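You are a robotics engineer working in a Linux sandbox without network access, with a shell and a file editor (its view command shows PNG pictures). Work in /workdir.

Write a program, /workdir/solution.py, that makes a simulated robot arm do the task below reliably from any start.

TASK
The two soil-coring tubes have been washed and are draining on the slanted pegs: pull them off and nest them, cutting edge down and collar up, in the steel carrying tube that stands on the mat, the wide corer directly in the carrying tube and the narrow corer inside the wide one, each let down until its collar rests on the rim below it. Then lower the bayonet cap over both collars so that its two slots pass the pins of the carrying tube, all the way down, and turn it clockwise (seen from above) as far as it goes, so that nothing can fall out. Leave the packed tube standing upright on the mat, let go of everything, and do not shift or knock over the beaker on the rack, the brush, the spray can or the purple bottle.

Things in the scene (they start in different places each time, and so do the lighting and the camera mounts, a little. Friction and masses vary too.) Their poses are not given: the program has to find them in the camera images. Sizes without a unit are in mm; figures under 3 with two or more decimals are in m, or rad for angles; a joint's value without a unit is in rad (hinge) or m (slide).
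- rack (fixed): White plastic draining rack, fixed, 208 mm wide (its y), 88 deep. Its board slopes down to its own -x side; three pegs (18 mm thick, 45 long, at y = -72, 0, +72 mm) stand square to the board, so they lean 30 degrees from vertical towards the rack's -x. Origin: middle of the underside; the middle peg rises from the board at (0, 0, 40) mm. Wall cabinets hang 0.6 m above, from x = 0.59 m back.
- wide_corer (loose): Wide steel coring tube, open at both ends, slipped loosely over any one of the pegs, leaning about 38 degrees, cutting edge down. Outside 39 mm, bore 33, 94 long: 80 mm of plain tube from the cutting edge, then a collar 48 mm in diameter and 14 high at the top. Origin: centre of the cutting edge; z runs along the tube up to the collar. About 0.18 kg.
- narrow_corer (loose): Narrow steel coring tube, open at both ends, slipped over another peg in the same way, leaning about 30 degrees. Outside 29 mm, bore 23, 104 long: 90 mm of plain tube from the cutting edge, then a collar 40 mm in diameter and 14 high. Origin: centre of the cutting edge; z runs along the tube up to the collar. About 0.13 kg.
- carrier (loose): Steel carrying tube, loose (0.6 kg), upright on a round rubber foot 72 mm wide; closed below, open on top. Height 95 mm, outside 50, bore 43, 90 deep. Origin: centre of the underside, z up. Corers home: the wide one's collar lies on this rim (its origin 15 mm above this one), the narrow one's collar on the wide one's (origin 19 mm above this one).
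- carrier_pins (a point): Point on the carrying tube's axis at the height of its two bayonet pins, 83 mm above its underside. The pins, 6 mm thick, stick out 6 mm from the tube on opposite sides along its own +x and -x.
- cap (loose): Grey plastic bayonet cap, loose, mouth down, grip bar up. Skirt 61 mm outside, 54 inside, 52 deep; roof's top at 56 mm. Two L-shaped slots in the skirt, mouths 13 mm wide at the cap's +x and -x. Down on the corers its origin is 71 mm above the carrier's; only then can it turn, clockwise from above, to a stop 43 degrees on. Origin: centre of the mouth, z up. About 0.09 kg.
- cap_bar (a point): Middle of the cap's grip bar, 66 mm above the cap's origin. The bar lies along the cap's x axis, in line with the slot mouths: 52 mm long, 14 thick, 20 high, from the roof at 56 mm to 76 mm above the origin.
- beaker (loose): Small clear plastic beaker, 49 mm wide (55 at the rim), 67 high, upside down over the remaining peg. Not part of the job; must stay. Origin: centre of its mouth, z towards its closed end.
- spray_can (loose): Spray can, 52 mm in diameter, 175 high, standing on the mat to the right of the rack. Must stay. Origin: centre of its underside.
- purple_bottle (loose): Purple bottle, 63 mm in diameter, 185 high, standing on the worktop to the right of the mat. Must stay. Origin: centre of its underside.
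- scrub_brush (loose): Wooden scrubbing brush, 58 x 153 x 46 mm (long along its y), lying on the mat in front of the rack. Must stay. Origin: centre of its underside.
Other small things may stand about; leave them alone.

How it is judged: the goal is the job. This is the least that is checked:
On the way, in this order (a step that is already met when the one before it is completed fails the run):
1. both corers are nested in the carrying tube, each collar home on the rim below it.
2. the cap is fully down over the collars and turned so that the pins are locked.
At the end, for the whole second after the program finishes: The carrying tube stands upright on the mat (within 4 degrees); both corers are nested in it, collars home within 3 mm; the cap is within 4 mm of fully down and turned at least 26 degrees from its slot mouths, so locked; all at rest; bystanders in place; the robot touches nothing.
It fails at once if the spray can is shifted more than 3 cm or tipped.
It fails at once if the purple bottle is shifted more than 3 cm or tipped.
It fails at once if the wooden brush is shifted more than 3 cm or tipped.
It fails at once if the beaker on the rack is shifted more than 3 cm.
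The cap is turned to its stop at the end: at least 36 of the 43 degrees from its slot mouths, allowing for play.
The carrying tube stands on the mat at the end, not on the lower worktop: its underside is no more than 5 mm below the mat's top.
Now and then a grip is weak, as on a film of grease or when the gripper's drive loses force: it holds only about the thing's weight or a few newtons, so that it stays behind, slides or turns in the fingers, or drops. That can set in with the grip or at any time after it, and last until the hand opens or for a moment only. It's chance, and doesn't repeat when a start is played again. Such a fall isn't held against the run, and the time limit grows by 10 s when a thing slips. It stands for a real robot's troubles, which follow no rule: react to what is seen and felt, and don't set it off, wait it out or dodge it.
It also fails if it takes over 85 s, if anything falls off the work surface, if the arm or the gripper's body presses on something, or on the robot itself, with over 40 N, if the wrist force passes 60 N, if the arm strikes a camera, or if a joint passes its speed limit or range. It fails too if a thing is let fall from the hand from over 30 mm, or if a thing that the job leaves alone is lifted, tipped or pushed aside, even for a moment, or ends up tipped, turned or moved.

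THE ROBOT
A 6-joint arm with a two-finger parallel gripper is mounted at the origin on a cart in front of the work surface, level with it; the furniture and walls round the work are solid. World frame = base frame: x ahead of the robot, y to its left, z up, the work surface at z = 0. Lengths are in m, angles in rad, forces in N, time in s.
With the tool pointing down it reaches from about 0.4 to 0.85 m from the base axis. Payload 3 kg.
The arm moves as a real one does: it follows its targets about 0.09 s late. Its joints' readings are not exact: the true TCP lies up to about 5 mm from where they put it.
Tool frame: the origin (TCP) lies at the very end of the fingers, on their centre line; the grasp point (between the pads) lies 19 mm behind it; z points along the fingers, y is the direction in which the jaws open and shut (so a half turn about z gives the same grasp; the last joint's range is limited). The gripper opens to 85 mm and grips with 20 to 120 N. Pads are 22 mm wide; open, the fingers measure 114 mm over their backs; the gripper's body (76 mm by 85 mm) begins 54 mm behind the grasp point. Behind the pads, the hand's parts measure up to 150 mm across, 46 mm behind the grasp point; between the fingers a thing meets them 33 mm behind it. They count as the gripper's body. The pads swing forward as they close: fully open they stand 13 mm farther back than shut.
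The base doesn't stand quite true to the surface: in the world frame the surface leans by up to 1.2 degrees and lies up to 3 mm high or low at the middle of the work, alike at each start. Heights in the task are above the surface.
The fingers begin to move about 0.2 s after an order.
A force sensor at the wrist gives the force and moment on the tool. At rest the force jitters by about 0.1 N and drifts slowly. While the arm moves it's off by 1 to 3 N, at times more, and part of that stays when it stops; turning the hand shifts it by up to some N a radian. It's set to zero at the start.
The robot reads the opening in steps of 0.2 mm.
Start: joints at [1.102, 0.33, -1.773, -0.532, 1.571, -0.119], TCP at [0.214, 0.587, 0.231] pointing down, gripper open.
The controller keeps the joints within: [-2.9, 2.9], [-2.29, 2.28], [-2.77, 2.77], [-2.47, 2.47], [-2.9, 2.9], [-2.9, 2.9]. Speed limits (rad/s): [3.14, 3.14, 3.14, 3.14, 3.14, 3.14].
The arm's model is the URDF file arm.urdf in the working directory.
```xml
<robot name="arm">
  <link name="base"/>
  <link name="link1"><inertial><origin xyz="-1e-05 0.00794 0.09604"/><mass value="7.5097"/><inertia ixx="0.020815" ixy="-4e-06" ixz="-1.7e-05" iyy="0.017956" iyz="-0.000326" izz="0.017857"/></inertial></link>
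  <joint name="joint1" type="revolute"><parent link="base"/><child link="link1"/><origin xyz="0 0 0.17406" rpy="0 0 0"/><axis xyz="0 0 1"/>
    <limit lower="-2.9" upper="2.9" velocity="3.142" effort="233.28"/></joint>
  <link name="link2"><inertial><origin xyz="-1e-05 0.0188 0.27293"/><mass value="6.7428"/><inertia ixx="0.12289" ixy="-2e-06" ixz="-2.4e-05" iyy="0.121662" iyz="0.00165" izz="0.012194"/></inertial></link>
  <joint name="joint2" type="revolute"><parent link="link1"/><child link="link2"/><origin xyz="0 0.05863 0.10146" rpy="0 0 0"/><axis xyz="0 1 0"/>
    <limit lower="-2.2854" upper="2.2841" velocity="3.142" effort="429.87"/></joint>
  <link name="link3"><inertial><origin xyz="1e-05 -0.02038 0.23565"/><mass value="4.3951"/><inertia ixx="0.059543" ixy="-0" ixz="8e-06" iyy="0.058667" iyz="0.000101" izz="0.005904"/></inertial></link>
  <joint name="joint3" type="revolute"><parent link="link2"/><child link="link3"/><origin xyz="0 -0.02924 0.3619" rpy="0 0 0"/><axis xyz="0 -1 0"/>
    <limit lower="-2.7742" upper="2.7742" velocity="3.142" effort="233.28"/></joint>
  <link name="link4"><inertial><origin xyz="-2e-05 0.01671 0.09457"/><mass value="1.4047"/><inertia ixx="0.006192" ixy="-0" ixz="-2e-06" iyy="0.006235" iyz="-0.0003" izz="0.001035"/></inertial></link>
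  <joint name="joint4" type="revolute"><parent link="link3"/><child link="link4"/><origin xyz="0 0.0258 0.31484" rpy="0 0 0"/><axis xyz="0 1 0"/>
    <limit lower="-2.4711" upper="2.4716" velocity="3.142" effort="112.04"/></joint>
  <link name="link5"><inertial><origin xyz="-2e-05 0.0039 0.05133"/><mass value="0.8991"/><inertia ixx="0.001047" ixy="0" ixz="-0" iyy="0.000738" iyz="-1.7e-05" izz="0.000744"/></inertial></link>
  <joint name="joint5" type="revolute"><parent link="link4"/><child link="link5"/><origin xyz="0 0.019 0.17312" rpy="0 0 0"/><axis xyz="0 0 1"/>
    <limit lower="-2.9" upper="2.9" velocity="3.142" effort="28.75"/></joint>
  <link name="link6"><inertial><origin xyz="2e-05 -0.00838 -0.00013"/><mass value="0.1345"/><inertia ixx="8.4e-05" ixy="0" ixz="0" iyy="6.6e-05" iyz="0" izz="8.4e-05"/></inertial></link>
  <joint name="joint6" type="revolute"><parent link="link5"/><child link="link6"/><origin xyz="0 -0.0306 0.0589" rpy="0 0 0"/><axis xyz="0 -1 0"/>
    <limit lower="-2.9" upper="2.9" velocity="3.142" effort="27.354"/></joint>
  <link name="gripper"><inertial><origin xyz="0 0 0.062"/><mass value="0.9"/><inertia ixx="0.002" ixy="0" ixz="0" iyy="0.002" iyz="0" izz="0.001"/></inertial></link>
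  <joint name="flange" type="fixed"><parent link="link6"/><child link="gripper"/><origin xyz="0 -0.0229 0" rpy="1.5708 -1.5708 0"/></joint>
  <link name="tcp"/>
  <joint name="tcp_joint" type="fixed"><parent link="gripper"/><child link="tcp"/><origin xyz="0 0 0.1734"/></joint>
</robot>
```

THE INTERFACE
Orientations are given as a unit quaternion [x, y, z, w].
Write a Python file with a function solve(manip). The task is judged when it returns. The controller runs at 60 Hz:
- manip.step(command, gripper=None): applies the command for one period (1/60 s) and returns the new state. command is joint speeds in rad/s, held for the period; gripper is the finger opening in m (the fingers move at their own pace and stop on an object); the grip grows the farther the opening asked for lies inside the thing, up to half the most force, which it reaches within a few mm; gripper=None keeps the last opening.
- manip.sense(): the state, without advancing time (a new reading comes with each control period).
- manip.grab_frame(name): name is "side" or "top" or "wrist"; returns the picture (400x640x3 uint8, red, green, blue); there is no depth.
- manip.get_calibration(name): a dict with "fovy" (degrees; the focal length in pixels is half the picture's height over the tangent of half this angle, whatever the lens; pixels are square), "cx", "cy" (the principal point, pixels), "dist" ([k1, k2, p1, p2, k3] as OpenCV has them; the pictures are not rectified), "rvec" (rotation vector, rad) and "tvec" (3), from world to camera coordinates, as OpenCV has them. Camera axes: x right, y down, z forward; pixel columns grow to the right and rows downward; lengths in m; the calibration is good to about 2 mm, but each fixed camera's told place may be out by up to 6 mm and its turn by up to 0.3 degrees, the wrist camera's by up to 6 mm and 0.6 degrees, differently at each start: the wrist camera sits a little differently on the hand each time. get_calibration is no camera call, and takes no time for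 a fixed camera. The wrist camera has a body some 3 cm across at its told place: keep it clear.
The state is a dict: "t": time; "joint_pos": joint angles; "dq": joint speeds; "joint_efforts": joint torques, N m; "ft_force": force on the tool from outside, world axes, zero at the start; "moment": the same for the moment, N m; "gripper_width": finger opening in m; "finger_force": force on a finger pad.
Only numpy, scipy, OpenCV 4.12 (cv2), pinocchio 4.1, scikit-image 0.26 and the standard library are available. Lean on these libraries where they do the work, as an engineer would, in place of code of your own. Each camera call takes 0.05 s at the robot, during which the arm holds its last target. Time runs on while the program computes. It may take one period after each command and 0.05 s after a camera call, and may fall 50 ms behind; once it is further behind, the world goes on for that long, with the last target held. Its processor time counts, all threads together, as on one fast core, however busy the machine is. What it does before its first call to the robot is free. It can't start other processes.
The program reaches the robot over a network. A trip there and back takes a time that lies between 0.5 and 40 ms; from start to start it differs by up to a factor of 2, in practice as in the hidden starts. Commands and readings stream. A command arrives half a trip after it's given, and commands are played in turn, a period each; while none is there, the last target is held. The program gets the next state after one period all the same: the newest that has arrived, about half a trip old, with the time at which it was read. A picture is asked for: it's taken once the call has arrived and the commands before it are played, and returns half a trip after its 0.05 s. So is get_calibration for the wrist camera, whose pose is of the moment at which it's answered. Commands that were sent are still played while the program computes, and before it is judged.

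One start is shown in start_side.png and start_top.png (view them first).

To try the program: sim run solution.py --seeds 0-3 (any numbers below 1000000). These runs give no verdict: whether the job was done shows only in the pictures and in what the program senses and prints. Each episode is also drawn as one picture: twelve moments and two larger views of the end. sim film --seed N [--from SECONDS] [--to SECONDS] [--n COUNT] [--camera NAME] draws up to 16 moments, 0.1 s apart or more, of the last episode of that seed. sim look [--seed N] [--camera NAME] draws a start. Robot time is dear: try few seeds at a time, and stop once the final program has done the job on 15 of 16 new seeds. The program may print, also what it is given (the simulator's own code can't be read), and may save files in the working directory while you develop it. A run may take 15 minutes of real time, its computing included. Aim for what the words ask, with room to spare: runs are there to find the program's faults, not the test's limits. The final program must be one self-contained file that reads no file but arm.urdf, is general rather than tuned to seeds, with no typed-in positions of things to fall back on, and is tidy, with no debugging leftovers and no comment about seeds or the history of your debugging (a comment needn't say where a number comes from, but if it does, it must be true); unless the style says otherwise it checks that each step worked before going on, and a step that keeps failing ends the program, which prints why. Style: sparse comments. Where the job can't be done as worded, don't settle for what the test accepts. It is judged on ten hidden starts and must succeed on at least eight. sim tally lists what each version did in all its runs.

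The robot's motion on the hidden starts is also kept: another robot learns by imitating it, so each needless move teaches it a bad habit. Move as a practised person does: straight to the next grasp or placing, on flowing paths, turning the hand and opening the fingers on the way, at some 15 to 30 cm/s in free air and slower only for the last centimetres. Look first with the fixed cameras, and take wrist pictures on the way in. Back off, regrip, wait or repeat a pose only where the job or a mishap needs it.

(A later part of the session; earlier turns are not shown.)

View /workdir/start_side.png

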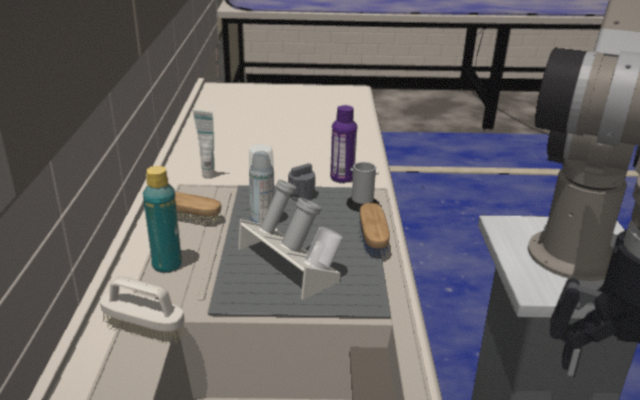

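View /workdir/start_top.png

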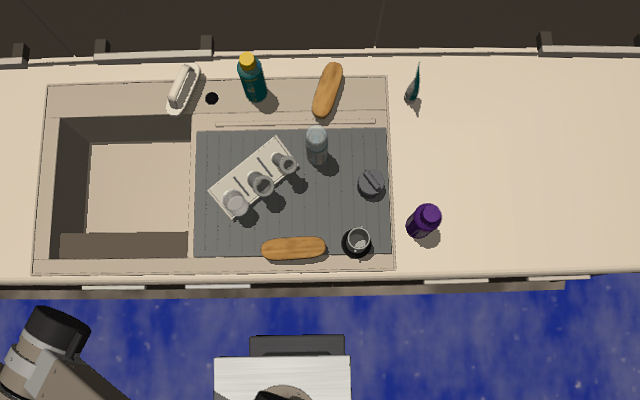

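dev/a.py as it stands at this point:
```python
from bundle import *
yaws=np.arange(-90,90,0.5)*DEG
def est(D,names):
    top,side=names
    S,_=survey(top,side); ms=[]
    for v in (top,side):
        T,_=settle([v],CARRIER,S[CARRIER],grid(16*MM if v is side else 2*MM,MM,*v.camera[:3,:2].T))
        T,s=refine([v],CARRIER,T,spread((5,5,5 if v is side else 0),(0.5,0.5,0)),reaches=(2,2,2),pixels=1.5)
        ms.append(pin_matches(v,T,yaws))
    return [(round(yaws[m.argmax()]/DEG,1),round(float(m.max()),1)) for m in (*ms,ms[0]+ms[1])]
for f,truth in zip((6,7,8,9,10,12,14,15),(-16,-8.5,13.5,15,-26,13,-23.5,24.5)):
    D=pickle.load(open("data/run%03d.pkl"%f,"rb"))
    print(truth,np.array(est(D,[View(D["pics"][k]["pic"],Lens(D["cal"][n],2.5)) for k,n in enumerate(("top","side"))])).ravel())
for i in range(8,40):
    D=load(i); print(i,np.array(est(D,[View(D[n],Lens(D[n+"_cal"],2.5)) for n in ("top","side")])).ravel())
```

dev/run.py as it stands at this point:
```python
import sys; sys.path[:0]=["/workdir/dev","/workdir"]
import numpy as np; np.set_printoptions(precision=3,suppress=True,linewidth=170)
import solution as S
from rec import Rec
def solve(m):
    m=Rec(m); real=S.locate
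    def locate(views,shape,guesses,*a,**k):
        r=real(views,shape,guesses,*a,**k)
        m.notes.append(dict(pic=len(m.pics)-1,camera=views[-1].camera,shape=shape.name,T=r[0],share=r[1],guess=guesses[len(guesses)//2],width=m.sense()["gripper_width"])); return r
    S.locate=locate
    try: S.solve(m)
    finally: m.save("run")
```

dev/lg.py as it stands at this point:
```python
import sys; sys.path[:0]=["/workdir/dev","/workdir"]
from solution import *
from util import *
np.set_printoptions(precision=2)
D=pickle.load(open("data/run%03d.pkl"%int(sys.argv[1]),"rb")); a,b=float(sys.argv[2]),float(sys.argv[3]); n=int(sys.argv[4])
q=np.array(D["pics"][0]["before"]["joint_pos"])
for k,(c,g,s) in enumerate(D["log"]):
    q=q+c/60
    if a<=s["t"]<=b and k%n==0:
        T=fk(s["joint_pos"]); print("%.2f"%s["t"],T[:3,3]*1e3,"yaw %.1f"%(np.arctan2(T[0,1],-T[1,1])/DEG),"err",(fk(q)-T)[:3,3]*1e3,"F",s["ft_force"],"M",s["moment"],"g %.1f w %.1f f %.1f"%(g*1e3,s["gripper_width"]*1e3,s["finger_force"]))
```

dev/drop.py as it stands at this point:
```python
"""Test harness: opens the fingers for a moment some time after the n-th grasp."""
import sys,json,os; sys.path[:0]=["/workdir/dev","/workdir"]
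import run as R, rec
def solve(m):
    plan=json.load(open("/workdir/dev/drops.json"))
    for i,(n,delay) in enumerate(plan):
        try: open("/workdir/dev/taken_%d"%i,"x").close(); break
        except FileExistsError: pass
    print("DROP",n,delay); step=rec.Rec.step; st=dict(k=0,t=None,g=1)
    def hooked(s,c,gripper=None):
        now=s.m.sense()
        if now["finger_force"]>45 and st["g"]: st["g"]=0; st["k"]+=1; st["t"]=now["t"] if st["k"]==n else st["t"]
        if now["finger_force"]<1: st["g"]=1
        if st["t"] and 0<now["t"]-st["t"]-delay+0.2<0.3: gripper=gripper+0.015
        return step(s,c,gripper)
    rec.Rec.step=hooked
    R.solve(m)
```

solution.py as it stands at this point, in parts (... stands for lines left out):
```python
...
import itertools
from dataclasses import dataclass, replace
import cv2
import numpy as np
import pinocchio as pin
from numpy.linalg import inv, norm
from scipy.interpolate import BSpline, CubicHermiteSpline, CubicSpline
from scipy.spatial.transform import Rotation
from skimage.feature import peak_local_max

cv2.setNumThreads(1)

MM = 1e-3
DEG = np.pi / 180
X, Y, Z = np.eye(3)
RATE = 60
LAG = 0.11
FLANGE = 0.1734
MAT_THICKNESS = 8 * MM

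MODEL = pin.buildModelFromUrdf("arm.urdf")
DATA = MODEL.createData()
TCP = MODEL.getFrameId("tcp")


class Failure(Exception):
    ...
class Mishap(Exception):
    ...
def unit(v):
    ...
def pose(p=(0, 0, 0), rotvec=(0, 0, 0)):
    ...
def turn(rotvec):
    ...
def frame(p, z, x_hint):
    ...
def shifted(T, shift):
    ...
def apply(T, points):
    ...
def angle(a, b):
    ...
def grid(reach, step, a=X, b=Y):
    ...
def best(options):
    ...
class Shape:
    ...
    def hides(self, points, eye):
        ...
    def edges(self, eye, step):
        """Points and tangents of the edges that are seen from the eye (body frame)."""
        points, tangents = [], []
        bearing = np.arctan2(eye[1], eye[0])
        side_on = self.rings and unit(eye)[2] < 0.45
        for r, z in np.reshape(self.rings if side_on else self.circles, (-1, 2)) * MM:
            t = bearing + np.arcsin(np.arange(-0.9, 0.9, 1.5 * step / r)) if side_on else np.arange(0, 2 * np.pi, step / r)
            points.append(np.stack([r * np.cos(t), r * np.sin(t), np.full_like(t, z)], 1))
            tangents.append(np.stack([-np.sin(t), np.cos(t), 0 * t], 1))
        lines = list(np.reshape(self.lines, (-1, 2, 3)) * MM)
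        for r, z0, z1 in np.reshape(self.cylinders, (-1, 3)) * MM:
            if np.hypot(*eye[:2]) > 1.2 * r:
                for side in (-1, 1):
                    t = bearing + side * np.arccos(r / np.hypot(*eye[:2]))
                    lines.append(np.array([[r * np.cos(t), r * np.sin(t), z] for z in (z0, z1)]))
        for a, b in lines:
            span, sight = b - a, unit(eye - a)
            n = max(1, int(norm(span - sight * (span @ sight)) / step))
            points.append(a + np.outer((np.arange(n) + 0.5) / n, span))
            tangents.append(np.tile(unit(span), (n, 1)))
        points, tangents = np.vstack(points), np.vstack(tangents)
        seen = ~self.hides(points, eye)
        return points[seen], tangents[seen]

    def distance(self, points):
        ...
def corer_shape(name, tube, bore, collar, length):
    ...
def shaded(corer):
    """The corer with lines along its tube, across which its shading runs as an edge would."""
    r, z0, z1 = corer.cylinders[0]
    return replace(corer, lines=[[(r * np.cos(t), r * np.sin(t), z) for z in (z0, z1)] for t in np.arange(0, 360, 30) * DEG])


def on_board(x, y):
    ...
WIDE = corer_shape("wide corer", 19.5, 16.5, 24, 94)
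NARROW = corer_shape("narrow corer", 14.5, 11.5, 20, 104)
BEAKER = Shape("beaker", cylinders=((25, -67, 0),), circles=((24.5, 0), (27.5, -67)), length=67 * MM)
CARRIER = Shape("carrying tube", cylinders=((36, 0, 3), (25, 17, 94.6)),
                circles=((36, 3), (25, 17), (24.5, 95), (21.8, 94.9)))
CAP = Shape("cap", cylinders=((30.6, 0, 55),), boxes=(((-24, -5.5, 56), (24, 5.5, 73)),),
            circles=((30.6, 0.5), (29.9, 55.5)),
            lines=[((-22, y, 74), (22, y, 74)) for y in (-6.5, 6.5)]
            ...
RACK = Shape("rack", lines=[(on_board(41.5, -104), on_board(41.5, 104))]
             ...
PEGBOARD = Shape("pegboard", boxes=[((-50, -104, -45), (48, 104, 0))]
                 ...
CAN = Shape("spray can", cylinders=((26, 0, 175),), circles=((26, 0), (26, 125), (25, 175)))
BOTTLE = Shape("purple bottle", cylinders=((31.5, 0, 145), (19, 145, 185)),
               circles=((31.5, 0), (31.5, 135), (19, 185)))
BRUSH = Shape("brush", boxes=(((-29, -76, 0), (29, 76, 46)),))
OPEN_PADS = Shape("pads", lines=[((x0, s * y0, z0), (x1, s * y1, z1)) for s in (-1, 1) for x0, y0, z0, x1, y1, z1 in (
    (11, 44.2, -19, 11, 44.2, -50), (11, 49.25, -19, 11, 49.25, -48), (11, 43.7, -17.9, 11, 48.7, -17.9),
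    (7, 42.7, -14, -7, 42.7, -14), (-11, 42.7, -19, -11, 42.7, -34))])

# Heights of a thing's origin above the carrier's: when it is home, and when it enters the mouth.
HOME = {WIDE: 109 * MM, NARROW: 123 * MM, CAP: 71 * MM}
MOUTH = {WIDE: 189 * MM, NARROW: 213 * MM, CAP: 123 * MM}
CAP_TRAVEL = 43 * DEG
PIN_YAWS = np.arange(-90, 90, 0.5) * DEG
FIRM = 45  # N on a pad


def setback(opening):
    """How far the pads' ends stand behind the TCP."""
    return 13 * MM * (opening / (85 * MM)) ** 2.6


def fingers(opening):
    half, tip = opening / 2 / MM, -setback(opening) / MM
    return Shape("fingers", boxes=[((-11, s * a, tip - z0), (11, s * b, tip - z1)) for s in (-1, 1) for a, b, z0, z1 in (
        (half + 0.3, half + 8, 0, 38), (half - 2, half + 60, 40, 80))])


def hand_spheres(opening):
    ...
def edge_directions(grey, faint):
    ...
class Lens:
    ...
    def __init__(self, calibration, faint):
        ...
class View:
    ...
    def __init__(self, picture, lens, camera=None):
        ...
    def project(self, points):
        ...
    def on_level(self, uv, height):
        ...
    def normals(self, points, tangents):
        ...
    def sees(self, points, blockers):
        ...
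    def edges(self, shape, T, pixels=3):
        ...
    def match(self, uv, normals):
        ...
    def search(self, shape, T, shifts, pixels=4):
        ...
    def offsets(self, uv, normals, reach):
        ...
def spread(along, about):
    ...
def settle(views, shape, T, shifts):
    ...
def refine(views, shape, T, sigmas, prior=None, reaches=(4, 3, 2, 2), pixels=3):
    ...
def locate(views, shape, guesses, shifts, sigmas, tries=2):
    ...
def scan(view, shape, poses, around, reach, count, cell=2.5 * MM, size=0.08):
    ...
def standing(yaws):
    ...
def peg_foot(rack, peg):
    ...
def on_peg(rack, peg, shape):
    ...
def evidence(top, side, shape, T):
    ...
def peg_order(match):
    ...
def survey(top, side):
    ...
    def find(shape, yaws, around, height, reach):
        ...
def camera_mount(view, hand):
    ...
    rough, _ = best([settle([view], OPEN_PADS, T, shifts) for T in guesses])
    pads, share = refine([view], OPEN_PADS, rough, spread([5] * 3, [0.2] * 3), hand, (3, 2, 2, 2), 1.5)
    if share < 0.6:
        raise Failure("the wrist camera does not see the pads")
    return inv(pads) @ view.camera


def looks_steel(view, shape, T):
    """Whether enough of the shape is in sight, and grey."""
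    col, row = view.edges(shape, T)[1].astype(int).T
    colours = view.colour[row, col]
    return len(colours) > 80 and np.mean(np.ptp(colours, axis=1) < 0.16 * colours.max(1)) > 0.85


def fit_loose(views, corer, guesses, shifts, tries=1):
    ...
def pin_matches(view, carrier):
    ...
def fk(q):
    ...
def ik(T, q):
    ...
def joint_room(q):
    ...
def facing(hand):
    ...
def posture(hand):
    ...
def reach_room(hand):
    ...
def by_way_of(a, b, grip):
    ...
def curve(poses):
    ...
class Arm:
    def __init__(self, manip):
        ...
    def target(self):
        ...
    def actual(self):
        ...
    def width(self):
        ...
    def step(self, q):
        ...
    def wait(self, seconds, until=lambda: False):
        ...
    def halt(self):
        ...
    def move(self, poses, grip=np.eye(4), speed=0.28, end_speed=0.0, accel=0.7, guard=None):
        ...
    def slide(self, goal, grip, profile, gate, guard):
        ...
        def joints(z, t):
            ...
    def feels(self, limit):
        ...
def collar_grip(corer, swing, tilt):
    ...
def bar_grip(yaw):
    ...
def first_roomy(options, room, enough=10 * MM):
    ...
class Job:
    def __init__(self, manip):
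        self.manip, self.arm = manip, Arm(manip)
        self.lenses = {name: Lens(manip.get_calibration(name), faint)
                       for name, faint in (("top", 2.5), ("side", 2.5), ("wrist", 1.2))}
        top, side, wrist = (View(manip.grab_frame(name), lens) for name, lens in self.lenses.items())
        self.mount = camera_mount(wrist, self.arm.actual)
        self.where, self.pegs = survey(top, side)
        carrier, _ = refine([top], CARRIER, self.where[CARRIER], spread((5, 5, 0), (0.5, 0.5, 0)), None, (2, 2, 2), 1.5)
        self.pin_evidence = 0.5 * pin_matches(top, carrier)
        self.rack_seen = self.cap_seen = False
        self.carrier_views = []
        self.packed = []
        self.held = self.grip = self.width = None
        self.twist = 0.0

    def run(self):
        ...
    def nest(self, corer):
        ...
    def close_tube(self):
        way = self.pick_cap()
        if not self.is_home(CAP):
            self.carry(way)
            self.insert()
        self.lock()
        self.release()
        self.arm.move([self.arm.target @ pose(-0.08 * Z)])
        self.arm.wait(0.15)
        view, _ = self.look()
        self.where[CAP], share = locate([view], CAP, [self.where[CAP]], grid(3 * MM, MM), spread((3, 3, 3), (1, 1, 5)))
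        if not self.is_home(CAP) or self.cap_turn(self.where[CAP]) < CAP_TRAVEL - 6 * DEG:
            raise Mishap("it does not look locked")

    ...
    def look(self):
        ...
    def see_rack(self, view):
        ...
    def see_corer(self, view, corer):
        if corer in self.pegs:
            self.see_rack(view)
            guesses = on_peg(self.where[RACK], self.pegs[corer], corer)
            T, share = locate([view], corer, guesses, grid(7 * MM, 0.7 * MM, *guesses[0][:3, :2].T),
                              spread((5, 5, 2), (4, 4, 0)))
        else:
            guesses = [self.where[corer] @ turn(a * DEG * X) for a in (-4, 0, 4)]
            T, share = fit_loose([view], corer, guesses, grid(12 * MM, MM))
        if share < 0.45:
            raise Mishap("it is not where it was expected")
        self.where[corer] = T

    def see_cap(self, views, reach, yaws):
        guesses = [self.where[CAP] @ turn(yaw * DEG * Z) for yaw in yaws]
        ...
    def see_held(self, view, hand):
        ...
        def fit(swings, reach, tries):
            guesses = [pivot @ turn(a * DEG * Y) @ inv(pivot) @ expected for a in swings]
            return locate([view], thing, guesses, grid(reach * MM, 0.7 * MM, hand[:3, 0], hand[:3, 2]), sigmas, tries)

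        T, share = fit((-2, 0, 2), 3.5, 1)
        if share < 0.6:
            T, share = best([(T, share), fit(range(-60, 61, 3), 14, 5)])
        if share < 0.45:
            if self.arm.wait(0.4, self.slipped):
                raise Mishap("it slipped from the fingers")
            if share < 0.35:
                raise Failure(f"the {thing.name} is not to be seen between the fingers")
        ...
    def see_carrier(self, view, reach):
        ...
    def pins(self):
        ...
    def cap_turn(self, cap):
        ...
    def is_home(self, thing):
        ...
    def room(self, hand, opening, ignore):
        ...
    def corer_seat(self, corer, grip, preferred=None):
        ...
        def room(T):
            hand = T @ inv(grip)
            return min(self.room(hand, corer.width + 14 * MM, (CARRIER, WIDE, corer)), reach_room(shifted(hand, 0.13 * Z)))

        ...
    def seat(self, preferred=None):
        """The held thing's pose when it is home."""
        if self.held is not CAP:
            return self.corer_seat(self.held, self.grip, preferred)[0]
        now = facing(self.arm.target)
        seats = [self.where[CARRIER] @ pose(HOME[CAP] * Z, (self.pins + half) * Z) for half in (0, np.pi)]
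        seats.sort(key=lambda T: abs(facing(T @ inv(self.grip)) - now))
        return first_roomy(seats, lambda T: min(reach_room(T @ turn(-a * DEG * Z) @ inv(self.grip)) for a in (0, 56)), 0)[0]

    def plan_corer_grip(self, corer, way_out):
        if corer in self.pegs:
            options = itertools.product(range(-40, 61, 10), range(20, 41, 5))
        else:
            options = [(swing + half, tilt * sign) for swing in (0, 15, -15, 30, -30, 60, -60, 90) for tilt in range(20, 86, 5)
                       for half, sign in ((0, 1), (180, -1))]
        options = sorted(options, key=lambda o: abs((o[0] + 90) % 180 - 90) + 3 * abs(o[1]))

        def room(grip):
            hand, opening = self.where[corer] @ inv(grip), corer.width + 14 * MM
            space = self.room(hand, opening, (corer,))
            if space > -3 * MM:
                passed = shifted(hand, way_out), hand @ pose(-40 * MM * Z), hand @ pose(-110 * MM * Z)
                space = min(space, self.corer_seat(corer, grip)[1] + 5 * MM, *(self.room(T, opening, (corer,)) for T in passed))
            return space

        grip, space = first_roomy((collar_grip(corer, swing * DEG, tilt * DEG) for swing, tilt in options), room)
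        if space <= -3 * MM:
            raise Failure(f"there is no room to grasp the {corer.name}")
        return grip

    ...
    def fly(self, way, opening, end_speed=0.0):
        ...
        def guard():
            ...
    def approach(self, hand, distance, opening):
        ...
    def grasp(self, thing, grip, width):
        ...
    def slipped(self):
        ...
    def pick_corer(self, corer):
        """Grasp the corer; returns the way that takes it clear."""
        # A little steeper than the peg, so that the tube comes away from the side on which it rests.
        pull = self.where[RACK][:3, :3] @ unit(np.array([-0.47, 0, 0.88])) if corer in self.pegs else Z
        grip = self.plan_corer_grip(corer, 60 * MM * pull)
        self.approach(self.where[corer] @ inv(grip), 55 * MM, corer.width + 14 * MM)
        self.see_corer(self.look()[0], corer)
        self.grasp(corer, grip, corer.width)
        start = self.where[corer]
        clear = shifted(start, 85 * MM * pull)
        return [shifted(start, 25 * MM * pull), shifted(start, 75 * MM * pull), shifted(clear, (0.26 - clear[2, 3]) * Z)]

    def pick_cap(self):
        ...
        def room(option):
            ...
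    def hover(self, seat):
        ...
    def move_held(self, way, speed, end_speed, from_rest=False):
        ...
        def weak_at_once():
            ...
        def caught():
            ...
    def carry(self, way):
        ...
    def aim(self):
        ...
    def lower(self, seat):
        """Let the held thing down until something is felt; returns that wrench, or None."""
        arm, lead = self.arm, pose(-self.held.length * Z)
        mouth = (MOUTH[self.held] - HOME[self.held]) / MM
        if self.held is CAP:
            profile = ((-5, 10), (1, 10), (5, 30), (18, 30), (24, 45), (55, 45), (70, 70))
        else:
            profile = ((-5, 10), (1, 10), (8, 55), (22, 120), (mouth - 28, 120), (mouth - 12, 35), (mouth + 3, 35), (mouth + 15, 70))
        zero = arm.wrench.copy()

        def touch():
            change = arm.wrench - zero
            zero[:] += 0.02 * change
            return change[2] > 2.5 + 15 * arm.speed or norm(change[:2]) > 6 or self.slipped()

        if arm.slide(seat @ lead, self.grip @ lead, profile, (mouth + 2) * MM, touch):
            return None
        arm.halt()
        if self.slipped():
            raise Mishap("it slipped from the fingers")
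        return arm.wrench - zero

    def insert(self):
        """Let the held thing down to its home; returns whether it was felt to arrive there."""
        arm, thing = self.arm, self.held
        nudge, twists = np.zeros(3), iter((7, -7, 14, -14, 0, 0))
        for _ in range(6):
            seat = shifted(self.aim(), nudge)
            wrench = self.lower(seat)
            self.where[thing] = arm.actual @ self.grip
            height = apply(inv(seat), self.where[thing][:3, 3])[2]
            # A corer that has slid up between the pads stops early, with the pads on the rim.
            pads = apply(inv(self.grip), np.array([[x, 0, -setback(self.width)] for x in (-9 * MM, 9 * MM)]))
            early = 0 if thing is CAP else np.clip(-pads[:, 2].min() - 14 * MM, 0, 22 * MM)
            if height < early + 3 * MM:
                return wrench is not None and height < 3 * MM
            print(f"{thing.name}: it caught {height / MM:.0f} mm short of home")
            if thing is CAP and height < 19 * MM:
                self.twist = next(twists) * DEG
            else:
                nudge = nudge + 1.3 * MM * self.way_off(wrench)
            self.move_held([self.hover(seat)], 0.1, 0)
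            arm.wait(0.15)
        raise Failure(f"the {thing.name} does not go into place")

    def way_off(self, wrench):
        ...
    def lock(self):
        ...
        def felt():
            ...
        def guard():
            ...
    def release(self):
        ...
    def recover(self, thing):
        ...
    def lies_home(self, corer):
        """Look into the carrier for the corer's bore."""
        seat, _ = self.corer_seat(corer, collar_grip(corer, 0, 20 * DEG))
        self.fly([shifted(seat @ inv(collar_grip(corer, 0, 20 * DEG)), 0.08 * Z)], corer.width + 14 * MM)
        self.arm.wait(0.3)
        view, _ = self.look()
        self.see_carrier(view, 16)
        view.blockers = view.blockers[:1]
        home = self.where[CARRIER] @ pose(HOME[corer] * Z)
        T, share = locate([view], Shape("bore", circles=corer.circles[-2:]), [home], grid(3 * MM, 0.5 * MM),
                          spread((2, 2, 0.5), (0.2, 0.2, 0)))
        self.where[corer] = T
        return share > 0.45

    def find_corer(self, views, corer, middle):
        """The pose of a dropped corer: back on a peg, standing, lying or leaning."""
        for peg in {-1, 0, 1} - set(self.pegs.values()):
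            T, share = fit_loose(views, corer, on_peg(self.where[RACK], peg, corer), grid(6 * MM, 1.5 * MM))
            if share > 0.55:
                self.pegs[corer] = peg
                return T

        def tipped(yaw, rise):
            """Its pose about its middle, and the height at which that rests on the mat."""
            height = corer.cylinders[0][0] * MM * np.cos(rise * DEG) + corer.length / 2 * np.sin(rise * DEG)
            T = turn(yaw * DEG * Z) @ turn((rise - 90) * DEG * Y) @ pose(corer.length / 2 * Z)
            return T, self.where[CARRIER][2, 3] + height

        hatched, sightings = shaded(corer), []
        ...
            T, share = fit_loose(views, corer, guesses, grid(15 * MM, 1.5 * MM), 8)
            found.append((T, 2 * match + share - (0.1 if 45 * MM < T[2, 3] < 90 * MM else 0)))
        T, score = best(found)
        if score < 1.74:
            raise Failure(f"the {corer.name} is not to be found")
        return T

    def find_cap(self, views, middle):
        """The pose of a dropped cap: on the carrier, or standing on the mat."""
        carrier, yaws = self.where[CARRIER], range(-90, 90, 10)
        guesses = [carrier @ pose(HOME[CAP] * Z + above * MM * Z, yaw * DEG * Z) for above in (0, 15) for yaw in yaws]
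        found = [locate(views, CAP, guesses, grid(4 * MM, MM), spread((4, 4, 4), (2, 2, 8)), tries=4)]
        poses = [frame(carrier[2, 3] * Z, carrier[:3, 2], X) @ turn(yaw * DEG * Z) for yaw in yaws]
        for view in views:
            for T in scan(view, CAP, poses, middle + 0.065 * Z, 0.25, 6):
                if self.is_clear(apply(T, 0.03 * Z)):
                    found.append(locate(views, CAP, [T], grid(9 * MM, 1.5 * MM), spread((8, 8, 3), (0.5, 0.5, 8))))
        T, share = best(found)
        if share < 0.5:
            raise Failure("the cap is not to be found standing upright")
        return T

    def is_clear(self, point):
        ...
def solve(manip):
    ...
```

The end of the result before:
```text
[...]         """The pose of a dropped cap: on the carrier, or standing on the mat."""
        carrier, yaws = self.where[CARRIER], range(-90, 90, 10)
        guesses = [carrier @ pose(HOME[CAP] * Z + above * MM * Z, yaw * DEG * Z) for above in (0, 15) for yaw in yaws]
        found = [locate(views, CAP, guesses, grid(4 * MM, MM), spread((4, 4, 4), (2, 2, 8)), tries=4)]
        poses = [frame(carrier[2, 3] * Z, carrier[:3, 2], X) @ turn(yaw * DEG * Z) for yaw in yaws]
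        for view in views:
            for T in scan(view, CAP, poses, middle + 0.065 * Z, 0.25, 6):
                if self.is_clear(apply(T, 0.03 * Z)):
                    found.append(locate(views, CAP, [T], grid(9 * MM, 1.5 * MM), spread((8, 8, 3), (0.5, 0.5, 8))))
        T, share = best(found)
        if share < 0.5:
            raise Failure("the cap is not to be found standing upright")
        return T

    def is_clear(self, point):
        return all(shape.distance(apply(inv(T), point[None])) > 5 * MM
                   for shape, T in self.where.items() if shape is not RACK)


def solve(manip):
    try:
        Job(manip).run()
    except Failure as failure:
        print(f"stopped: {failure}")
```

```bash
cd /workdir && python - <<'E'
s=open("solution.py").read()
def rep(a,b):
    global s
    assert s.count(a)==1,(s.count(a),a)
    s=s.replace(a,b)
rep('''            t = bearing + np.arcsin(np.arange(-0.9, 0.9, 1.5 * step / r)) if side_on else np.arange(0, 2 * np.pi, step / r)
''','''            if side_on:
                t = bearing + np.arcsin(np.arange(-0.9, 0.9, 1.5 * step / r))
            else:
                t = np.arange(0, 2 * np.pi, step / r)
''')
rep('''    return replace(corer, lines=[[(r * np.cos(t), r * np.sin(t), z) for z in (z0, z1)] for t in np.arange(0, 360, 30) * DEG])
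''','''    lines = [[(r * np.cos(t), r * np.sin(t), z) for z in (z0, z1)] for t in np.arange(0, 360, 30) * DEG]
    return replace(corer, lines=lines)
''')
rep('''    return Shape("fingers", boxes=[((-11, s * a, tip - z0), (11, s * b, tip - z1)) for s in (-1, 1) for a, b, z0, z1 in (
        (half + 0.3, half + 8, 0, 38), (half - 2, half + 60, 40, 80))])
''','''    parts = (half + 0.3, half + 8, tip, tip - 38), (half - 2, half + 60, tip - 40, tip - 80)
    return Shape("fingers", boxes=[((-11, s * y0, z0), (11, s * y1, z1)) for s in (-1, 1) for y0, y1, z0, z1 in parts])
''')
rep('''        carrier, _ = refine([top], CARRIER, self.where[CARRIER], spread((5, 5, 0), (0.5, 0.5, 0)), None, (2, 2, 2), 1.5)
''','''        carrier, _ = refine([top], CARRIER, self.where[CARRIER], spread((5, 5, 0), (0.5, 0.5, 0)),
                            reaches=(2, 2, 2), pixels=1.5)
''')
rep("if not self.is_home(CAP) or self.cap_turn","if share < 0.4 or not self.is_home(CAP) or self.cap_turn")
rep('''            hand = T @ inv(grip)
            return min(self.room(hand, corer.width + 14 * MM, (CARRIER, WIDE, corer)), reach_room(shifted(hand, 0.13 * Z)))
''','''            hand = T @ inv(grip)
            return min(self.room(hand, corer.width + SLACK, (CARRIER, WIDE, corer)), reach_room(shifted(hand, 0.13 * Z)))
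'''.replace('''return min(self.room(hand, corer.width + SLACK, (CARRIER, WIDE, corer)), reach_room(shifted(hand, 0.13 * Z)))''','''space = self.room(hand, corer.width + SLACK, (CARRIER, WIDE, corer))
            return min(space, reach_room(shifted(hand, 0.13 * Z)))'''))
s=s.replace("width + 14 * MM","width + SLACK")
rep("FIRM = 45  # N on a pad\n","FIRM = 45  # N on a pad\nSLACK = 14 * MM  # how much wider than a collar the fingers open\n")
rep('''        return first_roomy(seats, lambda T: min(reach_room(T @ turn(-a * DEG * Z) @ inv(self.grip)) for a in (0, 56)), 0)[0]
''','''
        def room_to_turn(T):
            return min(reach_room(T @ turn(-a * DEG * Z) @ inv(self.grip)) for a in (0, 56))

        return first_roomy(seats, room_to_turn, 0)[0]
''')
rep('''            options = [(swing + half, tilt * sign) for swing in (0, 15, -15, 30, -30, 60, -60, 90) for tilt in range(20, 86, 5)
                       for half, sign in ((0, 1), (180, -1))]
''','''            options = [(swing + half, tilt * sign) for swing in (0, 15, -15, 30, -30, 60, -60, 90)
                       for tilt in range(20, 86, 5) for half, sign in ((0, 1), (180, -1))]
''')
rep('''                space = min(space, self.corer_seat(corer, grip)[1] + 5 * MM, *(self.room(T, opening, (corer,)) for T in passed))
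''','''                space = min(space, self.corer_seat(corer, grip)[1] + 5 * MM,
                            *(self.room(T, opening, (corer,)) for T in passed))
''')
rep('''        start = self.where[corer]
        clear = shifted(start, 85 * MM * pull)
        return [shifted(start, 25 * MM * pull), shifted(start, 75 * MM * pull), shifted(clear, (0.26 - clear[2, 3]) * Z)]
''','''        *way, clear = (shifted(self.where[corer], d * MM * pull) for d in (25, 75, 85))
        return way + [shifted(clear, (0.26 - clear[2, 3]) * Z)]
''')
rep('''(mouth - 28, 120), (mouth - 12, 35), (mouth + 3, 35), (mouth + 15, 70))''','''(mouth - 28, 120),
                       (mouth - 12, 35), (mouth + 3, 35), (mouth + 15, 70))''')
rep('''        seat, _ = self.corer_seat(corer, collar_grip(corer, 0, 20 * DEG))
        self.fly([shifted(seat @ inv(collar_grip(corer, 0, 20 * DEG)), 0.08 * Z)], corer.width + SLACK)
''','''        grip = collar_grip(corer, 0, 20 * DEG)
        self.fly([shifted(self.corer_seat(corer, grip)[0] @ inv(grip), 0.08 * Z)], corer.width + SLACK)
''')
rep('''        if share < 0.45:
            if self.arm.wait(0.4, self.slipped):
                raise Mishap("it slipped from the fingers")
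            if share < 0.35:
                raise Failure(f"the {thing.name} is not to be seen between the fingers")
''','''        if share < 0.45 and self.arm.wait(0.4, self.slipped):
            raise Mishap("it slipped from the fingers")
        if share < 0.35:
            raise Failure(f"the {thing.name} is not to be seen between the fingers")
''')
a=s.index('''
        def tipped(yaw, rise):'''); b=s.index("    def find_cap")
s=s[:a]+'''        floor, hatched, sightings = self.where[CARRIER][2, 3], shaded(corer), []
        for view, (rise, yaws) in itertools.product(views, ((3, range(0, 360, 10)), (90, [0]))):
            up = (floor + rest_height(corer, rise)) * Z
            poses = [shifted(tipped(corer, yaw, rise), up) for yaw in yaws]
            for T in scan(view, hatched, poses, middle + up, 0.25, 4):
                guesses = [T @ turn(a * DEG * X) for a in (-4, 0, 4)]
                T, match = best([settle([view], hatched, guess, grid(7.5 * MM, 1.5 * MM)) for guess in guesses])
                if match > 0.5 and self.is_clear(apply(T, -corer.length / 2 * Z)) and looks_steel(view, hatched, T):
                    sightings.append((match, view, T))
        found = [(None, 0)]
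        for match, view, T in sorted(sightings, key=lambda sighting: -sighting[0])[:3]:
            guesses = [T] if T[2, 2] > 0.9 else look_alikes(view, corer, T, floor)
            T, share = fit_loose(views, corer, guesses, grid(15 * MM, 1.5 * MM), 8)
            propped = 45 * MM < T[2, 3] < 90 * MM
            found.append((T, 2 * match + share - 0.1 * propped))
        T, score = best(found)
        if score < 1.74:
            raise Failure(f"the {corer.name} is not to be found")
        return T

'''+s[b:]
rep('''def looks_steel(''','''def tipped(corer, yaw, rise):
    """The corer's pose about its middle; the angles are in degrees."""
    return turn(yaw * DEG * Z) @ turn((rise - 90) * DEG * Y) @ pose(corer.length / 2 * Z)


def rest_height(corer, rise):
    """The height of the corer's middle when its cutting edge is on the ground."""
    return corer.cylinders[0][0] * MM * np.cos(rise * DEG) + corer.length / 2 * np.sin(rise * DEG)


def look_alikes(view, corer, T, floor):
    """Poses that look like the lying pose T in this view: end for end, or propped up nearer the camera."""
    pixel = view.project(apply(T, -corer.length / 2 * Z))[None]
    yaw = np.arctan2(-T[1, 2], -T[0, 2]) / DEG
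    return [shifted(tipped(corer, yaw + half, rise), view.on_level(pixel, floor + rest_height(corer, rise) + lift)[0])
            for half, rise, lift in itertools.product((0, 180), (3, 18, 33), (0, 20 * MM, 40 * MM))]


def looks_steel(''')
rep("LAG = 0.11\nFLANGE = 0.1734\n","LAG = 0.11  # s from a command to the reading that shows it\nFLANGE = 0.1734  # behind the TCP\n")
open("solution.py","w").write(s)
E
awk 'length>120{print FILENAME": "FNR": "length}' solution.py; python dev/fc2.py | grep -E "^2|room"; wc -l solution.py
cat > dev/jam.py <<'E'
"""Test harness: spoils the first aim of each thing."""
import sys; sys.path[:0]=["/workdir/dev","/workdir"]
import run as R, solution as S, numpy as np
def solve(m):
    aim=S.Job.aim; seen={}
    def bad(self):
        T=aim(self); k=seen[self.held]=seen.get(self.held,0)+1
        if self.held is S.WIDE: return S.shifted(T,np.array([0.004,0.004,0]))
        if self.held is S.NARROW: return S.shifted(T,np.array([-0.0065,0.002,0]))
        return T@S.turn(11*S.DEG*S.Z)
    S.Job.aim=bad
    off=S.Job.way_off
    def wo(self,w):
        r=off(self,w); print("  off",w,r); return r
    S.Job.way_off=wo
    R.solve(m)
E
sim run dev/jam.py --seeds 15; echo '[[3,4.2]]' > dev/drops.json; rm -f dev/taken_*; sim run dev/drop.py --seeds 16
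```

```text
20 (4, 5) [ 0.4568 -0.0692  0.0313] [-0.7836 -0.619   0.0539] 1.621752446
20 (7, 8) [ 0.4559 -0.0686  0.0299] [-0.7947 -0.6031  0.068 ] 1.5883672340000001
21 (5, 6) [ 0.4407 -0.1796  0.0325] [-0.35   -0.9356  0.0455] 2.2512806030000005
there is no room to grasp the wide corer
22 (7, 8) [ 0.5213 -0.0837  0.0244] [0.7045 0.7063 0.0697] 1.6598596719999996
1245 solution.py
seed 15: ran (30.34 s, 0.52 s of it while the program computed)
  peaks (forces smoothed over 0.04 s; joint_speed as a share of its limit): {'wrist_N': 18.92, 'joint_speed': 0.41}
  printed:
    wide corer: it caught 80 mm short of home
      off [-1.546 -0.82   8.801 -0.638  0.351 -0.069] [-0.945 -0.327  0.   ]
    wide corer: it caught 79 mm short of home
      off [-1.378 -0.877  8.222 -0.671  0.325 -0.063] [-0.999  0.038 -0.   ]
    wide corer: it caught 78 mm short of home
      off [-2.179 -1.646 10.792 -0.922  0.478 -0.066] [-0.933 -0.361  0.   ]
    wide corer: it caught 73 mm short of home
      off [-1.916 -1.486  9.17  -0.794  0.56  -0.071] [-0.264 -0.965  0.   ]
    narrow corer: it caught 90 mm short of home
      off [-1.465  1.182  9.338 -0.32   0.702 -0.093] [ 0.29   0.957 -0.   ]
    narrow corer: it caught 89 mm short of home
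      off [-1.134  1.212 10.838 -0.398  0.767 -0.092] [ 0.731  0.683 -0.   ]
    narrow corer: it caught 89 mm short of home
      off [-1.378 -0.004 13.377 -0.565  0.968 -0.097] [ 0.815 -0.58  -0.   ]
    narrow corer: it caught 89 mm short of home
      off [-1.578  0.392 11.965 -0.524  0.846 -0.075] [ 0.996 -0.093 -0.   ]
    narrow corer: it caught 88 mm short of home
      off [-1.277  0.624 10.083 -0.482  0.767 -0.066] [ 0.764  0.645 -0.   ]
    narrow corer: it caught 89 mm short of home
      off [-1.422 -0.613 12.511 -0.679  0.884 -0.067] [ 0.737 -0.676 -0.   ]
    stopped: the narrow corer does not go into place
    saved run 26
seed 15 drawn, picture: /workdir/pics/film_71_15.png
1 run
seed 16: ran (27.99 s, 0.49 s of it while the program computed)
  peaks (forces smoothed over 0.04 s; joint_speed as a share of its limit): {'wrist_N': 16.95, 'joint_speed': 0.59}
  printed:
    DROP 3 4.2
    done: the corers are nested and the cap is locked
    saved run 27
seed 16 drawn, picture: /workdir/pics/film_72_16.png
1 run
```

```bash
cd /workdir && sed -i 's/nudge = nudge + 1.3 \* MM/nudge = nudge + 2 * MM/' solution.py && python dev/lg.py 27 24.5 28 8 | cut -c1-170; sed -i 's/np.array(\[0.004,0.004,0\])/0*S.Z/; s/-0.0065,0.002/-0.005,0.002/' dev/jam.py; sim run dev/jam.py --seeds 17; echo '[[3,2.7]]' > dev/drops.json; rm -f dev/taken_*; sim run dev/drop.py --seeds 18
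```

```text
24.51 [ 533.39 -218.49  140.08] yaw -28.0 err [-0.38  0.22  0.01] F [-2.32  1.55  5.71] M [ 0.25  0.33 -0.03] g 2.0 w 12.4 f 61.1
24.64 [ 533.4 -218.5  140.1] yaw -28.8 err [-0.39  0.23 -0.01] F [-0.87  1.24  3.84] M [ 0.08  0.08 -0.01] g 17.0 w 12.4 f 60.7
24.77 [ 533.36 -218.48  140.04] yaw -33.4 err [-0.35  0.2   0.06] F [-1.25  0.63 -1.68] M [ 0.06  0.04 -0.03] g 17.0 w 13.7 f 12.6
24.91 [ 533.38 -218.49  140.07] yaw -41.4 err [-0.37  0.21  0.03] F [-1.24  0.75  0.03] M [ 0.04  0.04 -0.02] g 2.0 w 17.1 f 0.0
25.04 [ 533.38 -218.49  140.07] yaw -49.9 err [-0.37  0.21  0.03] F [-0.75  1.3  -0.65] M [ 0.05  0.04 -0.02] g 2.0 w 17.1 f 0.1
25.18 [ 533.46 -218.54  140.19] yaw -58.5 err [-0.45  0.26 -0.1 ] F [-1.11  1.66 12.05] M [0.04 0.05 0.03] g 2.0 w 12.4 f 63.4
25.31 [ 533.46 -218.54  140.19] yaw -65.9 err [-0.45  0.26 -0.09] F [-1.33  1.85 11.51] M [0.06 0.07 0.01] g 2.0 w 12.4 f 63.4
25.44 [ 533.46 -218.54  140.18] yaw -69.8 err [-0.45  0.26 -0.09] F [-1.    1.48 12.1 ] M [0.04 0.07 0.03] g 2.0 w 12.4 f 63.4
25.57 [ 533.46 -218.54  140.19] yaw -71.8 err [-0.45  0.26 -0.1 ] F [-0.69  1.21 11.8 ] M [0.01 0.09 0.11] g 28.0 w 12.4 f 63.4
25.71 [ 533.46 -218.54  140.19] yaw -72.1 err [-0.45  0.26 -0.09] F [-0.54  1.23 12.03] M [0.   0.09 0.11] g 28.0 w 12.4 f 63.4
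25.84 [ 533.38 -218.49  140.07] yaw -72.1 err [-0.34  0.23  2.4 ] F [-0.54  1.39  0.26] M [ 0.07  0.02 -0.03] g 28.0 w 27.8 f 0.0
25.98 [ 531.91 -217.66  140.4 ] yaw -72.1 err [ 1.31 -0.53 15.78] F [ 0.01  1.32 -0.36] M [ 0.06 -0.01 -0.03] g 28.0 w 28.0 f 0.0
26.11 [ 530.58 -216.91  153.67] yaw -72.2 err [ 2.98 -1.14 28.34] F [-0.93  1.61 -0.64] M [ 0.06  0.02 -0.03] g 28.0 w 28.0 f 0.0
26.24 [ 531.32 -217.33  179.54] yaw -72.2 err [ 2.58 -0.6  26.84] F [-0.3   0.12  0.69] M [ 0.05  0.02 -0.03] g 28.0 w 28.0 f 0.0
26.38 [ 531.9  -217.65  202.43] yaw -72.2 err [ 2.16 -0.21 16.13] F [-0.07  2.31 -0.28] M [ 0.07  0.02 -0.03] g 28.0 w 28.0 f 0.0
26.51 [ 532.24 -217.84  214.07] yaw -72.2 err [ 1.84 -0.02  6.01] F [-0.59  1.46  0.43] M [ 0.07  0.03 -0.03] g 28.0 w 28.0 f 0.0
seed 17: ran (24.68 s, 0.5 s of it while the program computed)
  peaks (forces smoothed over 0.04 s; joint_speed as a share of its limit): {'wrist_N': 20.06, 'joint_speed': 0.55}
  printed:
    narrow corer: it caught 89 mm short of home
      off [-1.272  0.019 10.681 -0.751  0.402 -0.064] [ 0.46   0.888 -0.   ]
    narrow corer: it caught 89 mm short of home
      off [-0.897 -0.571  9.537 -0.748  0.268 -0.036] [ 0.588  0.809 -0.   ]
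    narrow corer: it caught 88 mm short of home
      off [-0.554 -1.193  9.563 -0.771  0.199 -0.04 ] [ 0.624 -0.782 -0.   ]
    narrow corer: it caught 88 mm short of home
      off [-0.388 -0.585  6.24  -0.567  0.163 -0.03 ] [ 0.694  0.72  -0.   ]
    narrow corer: it caught 89 mm short of home
      off [-1.989 -0.835 10.973 -0.902  0.429 -0.091] [-0.71   0.705 -0.   ]
    narrow corer: it caught 89 mm short of home
      off [-0.234 -0.285  7.821 -0.593  0.027 -0.009] [-0.383  0.924 -0.   ]
    stopped: the narrow corer does not go into place
    saved run 28
seed 17 drawn, picture: /workdir/pics/film_73_17.png
1 run
seed 18: ran (33.39 s, 0.91 s of it while the program computed)
  peaks (forces smoothed over 0.04 s; joint_speed as a share of its limit): {'wrist_N': 14.76, 'joint_speed': 0.59}
  printed:
    DROP 3 2.7
    cap: it slipped from the fingers
    done: the corers are nested and the cap is locked
    saved run 29
seed 18 drawn, picture: /workdir/pics/film_74_18.png
1 run
```

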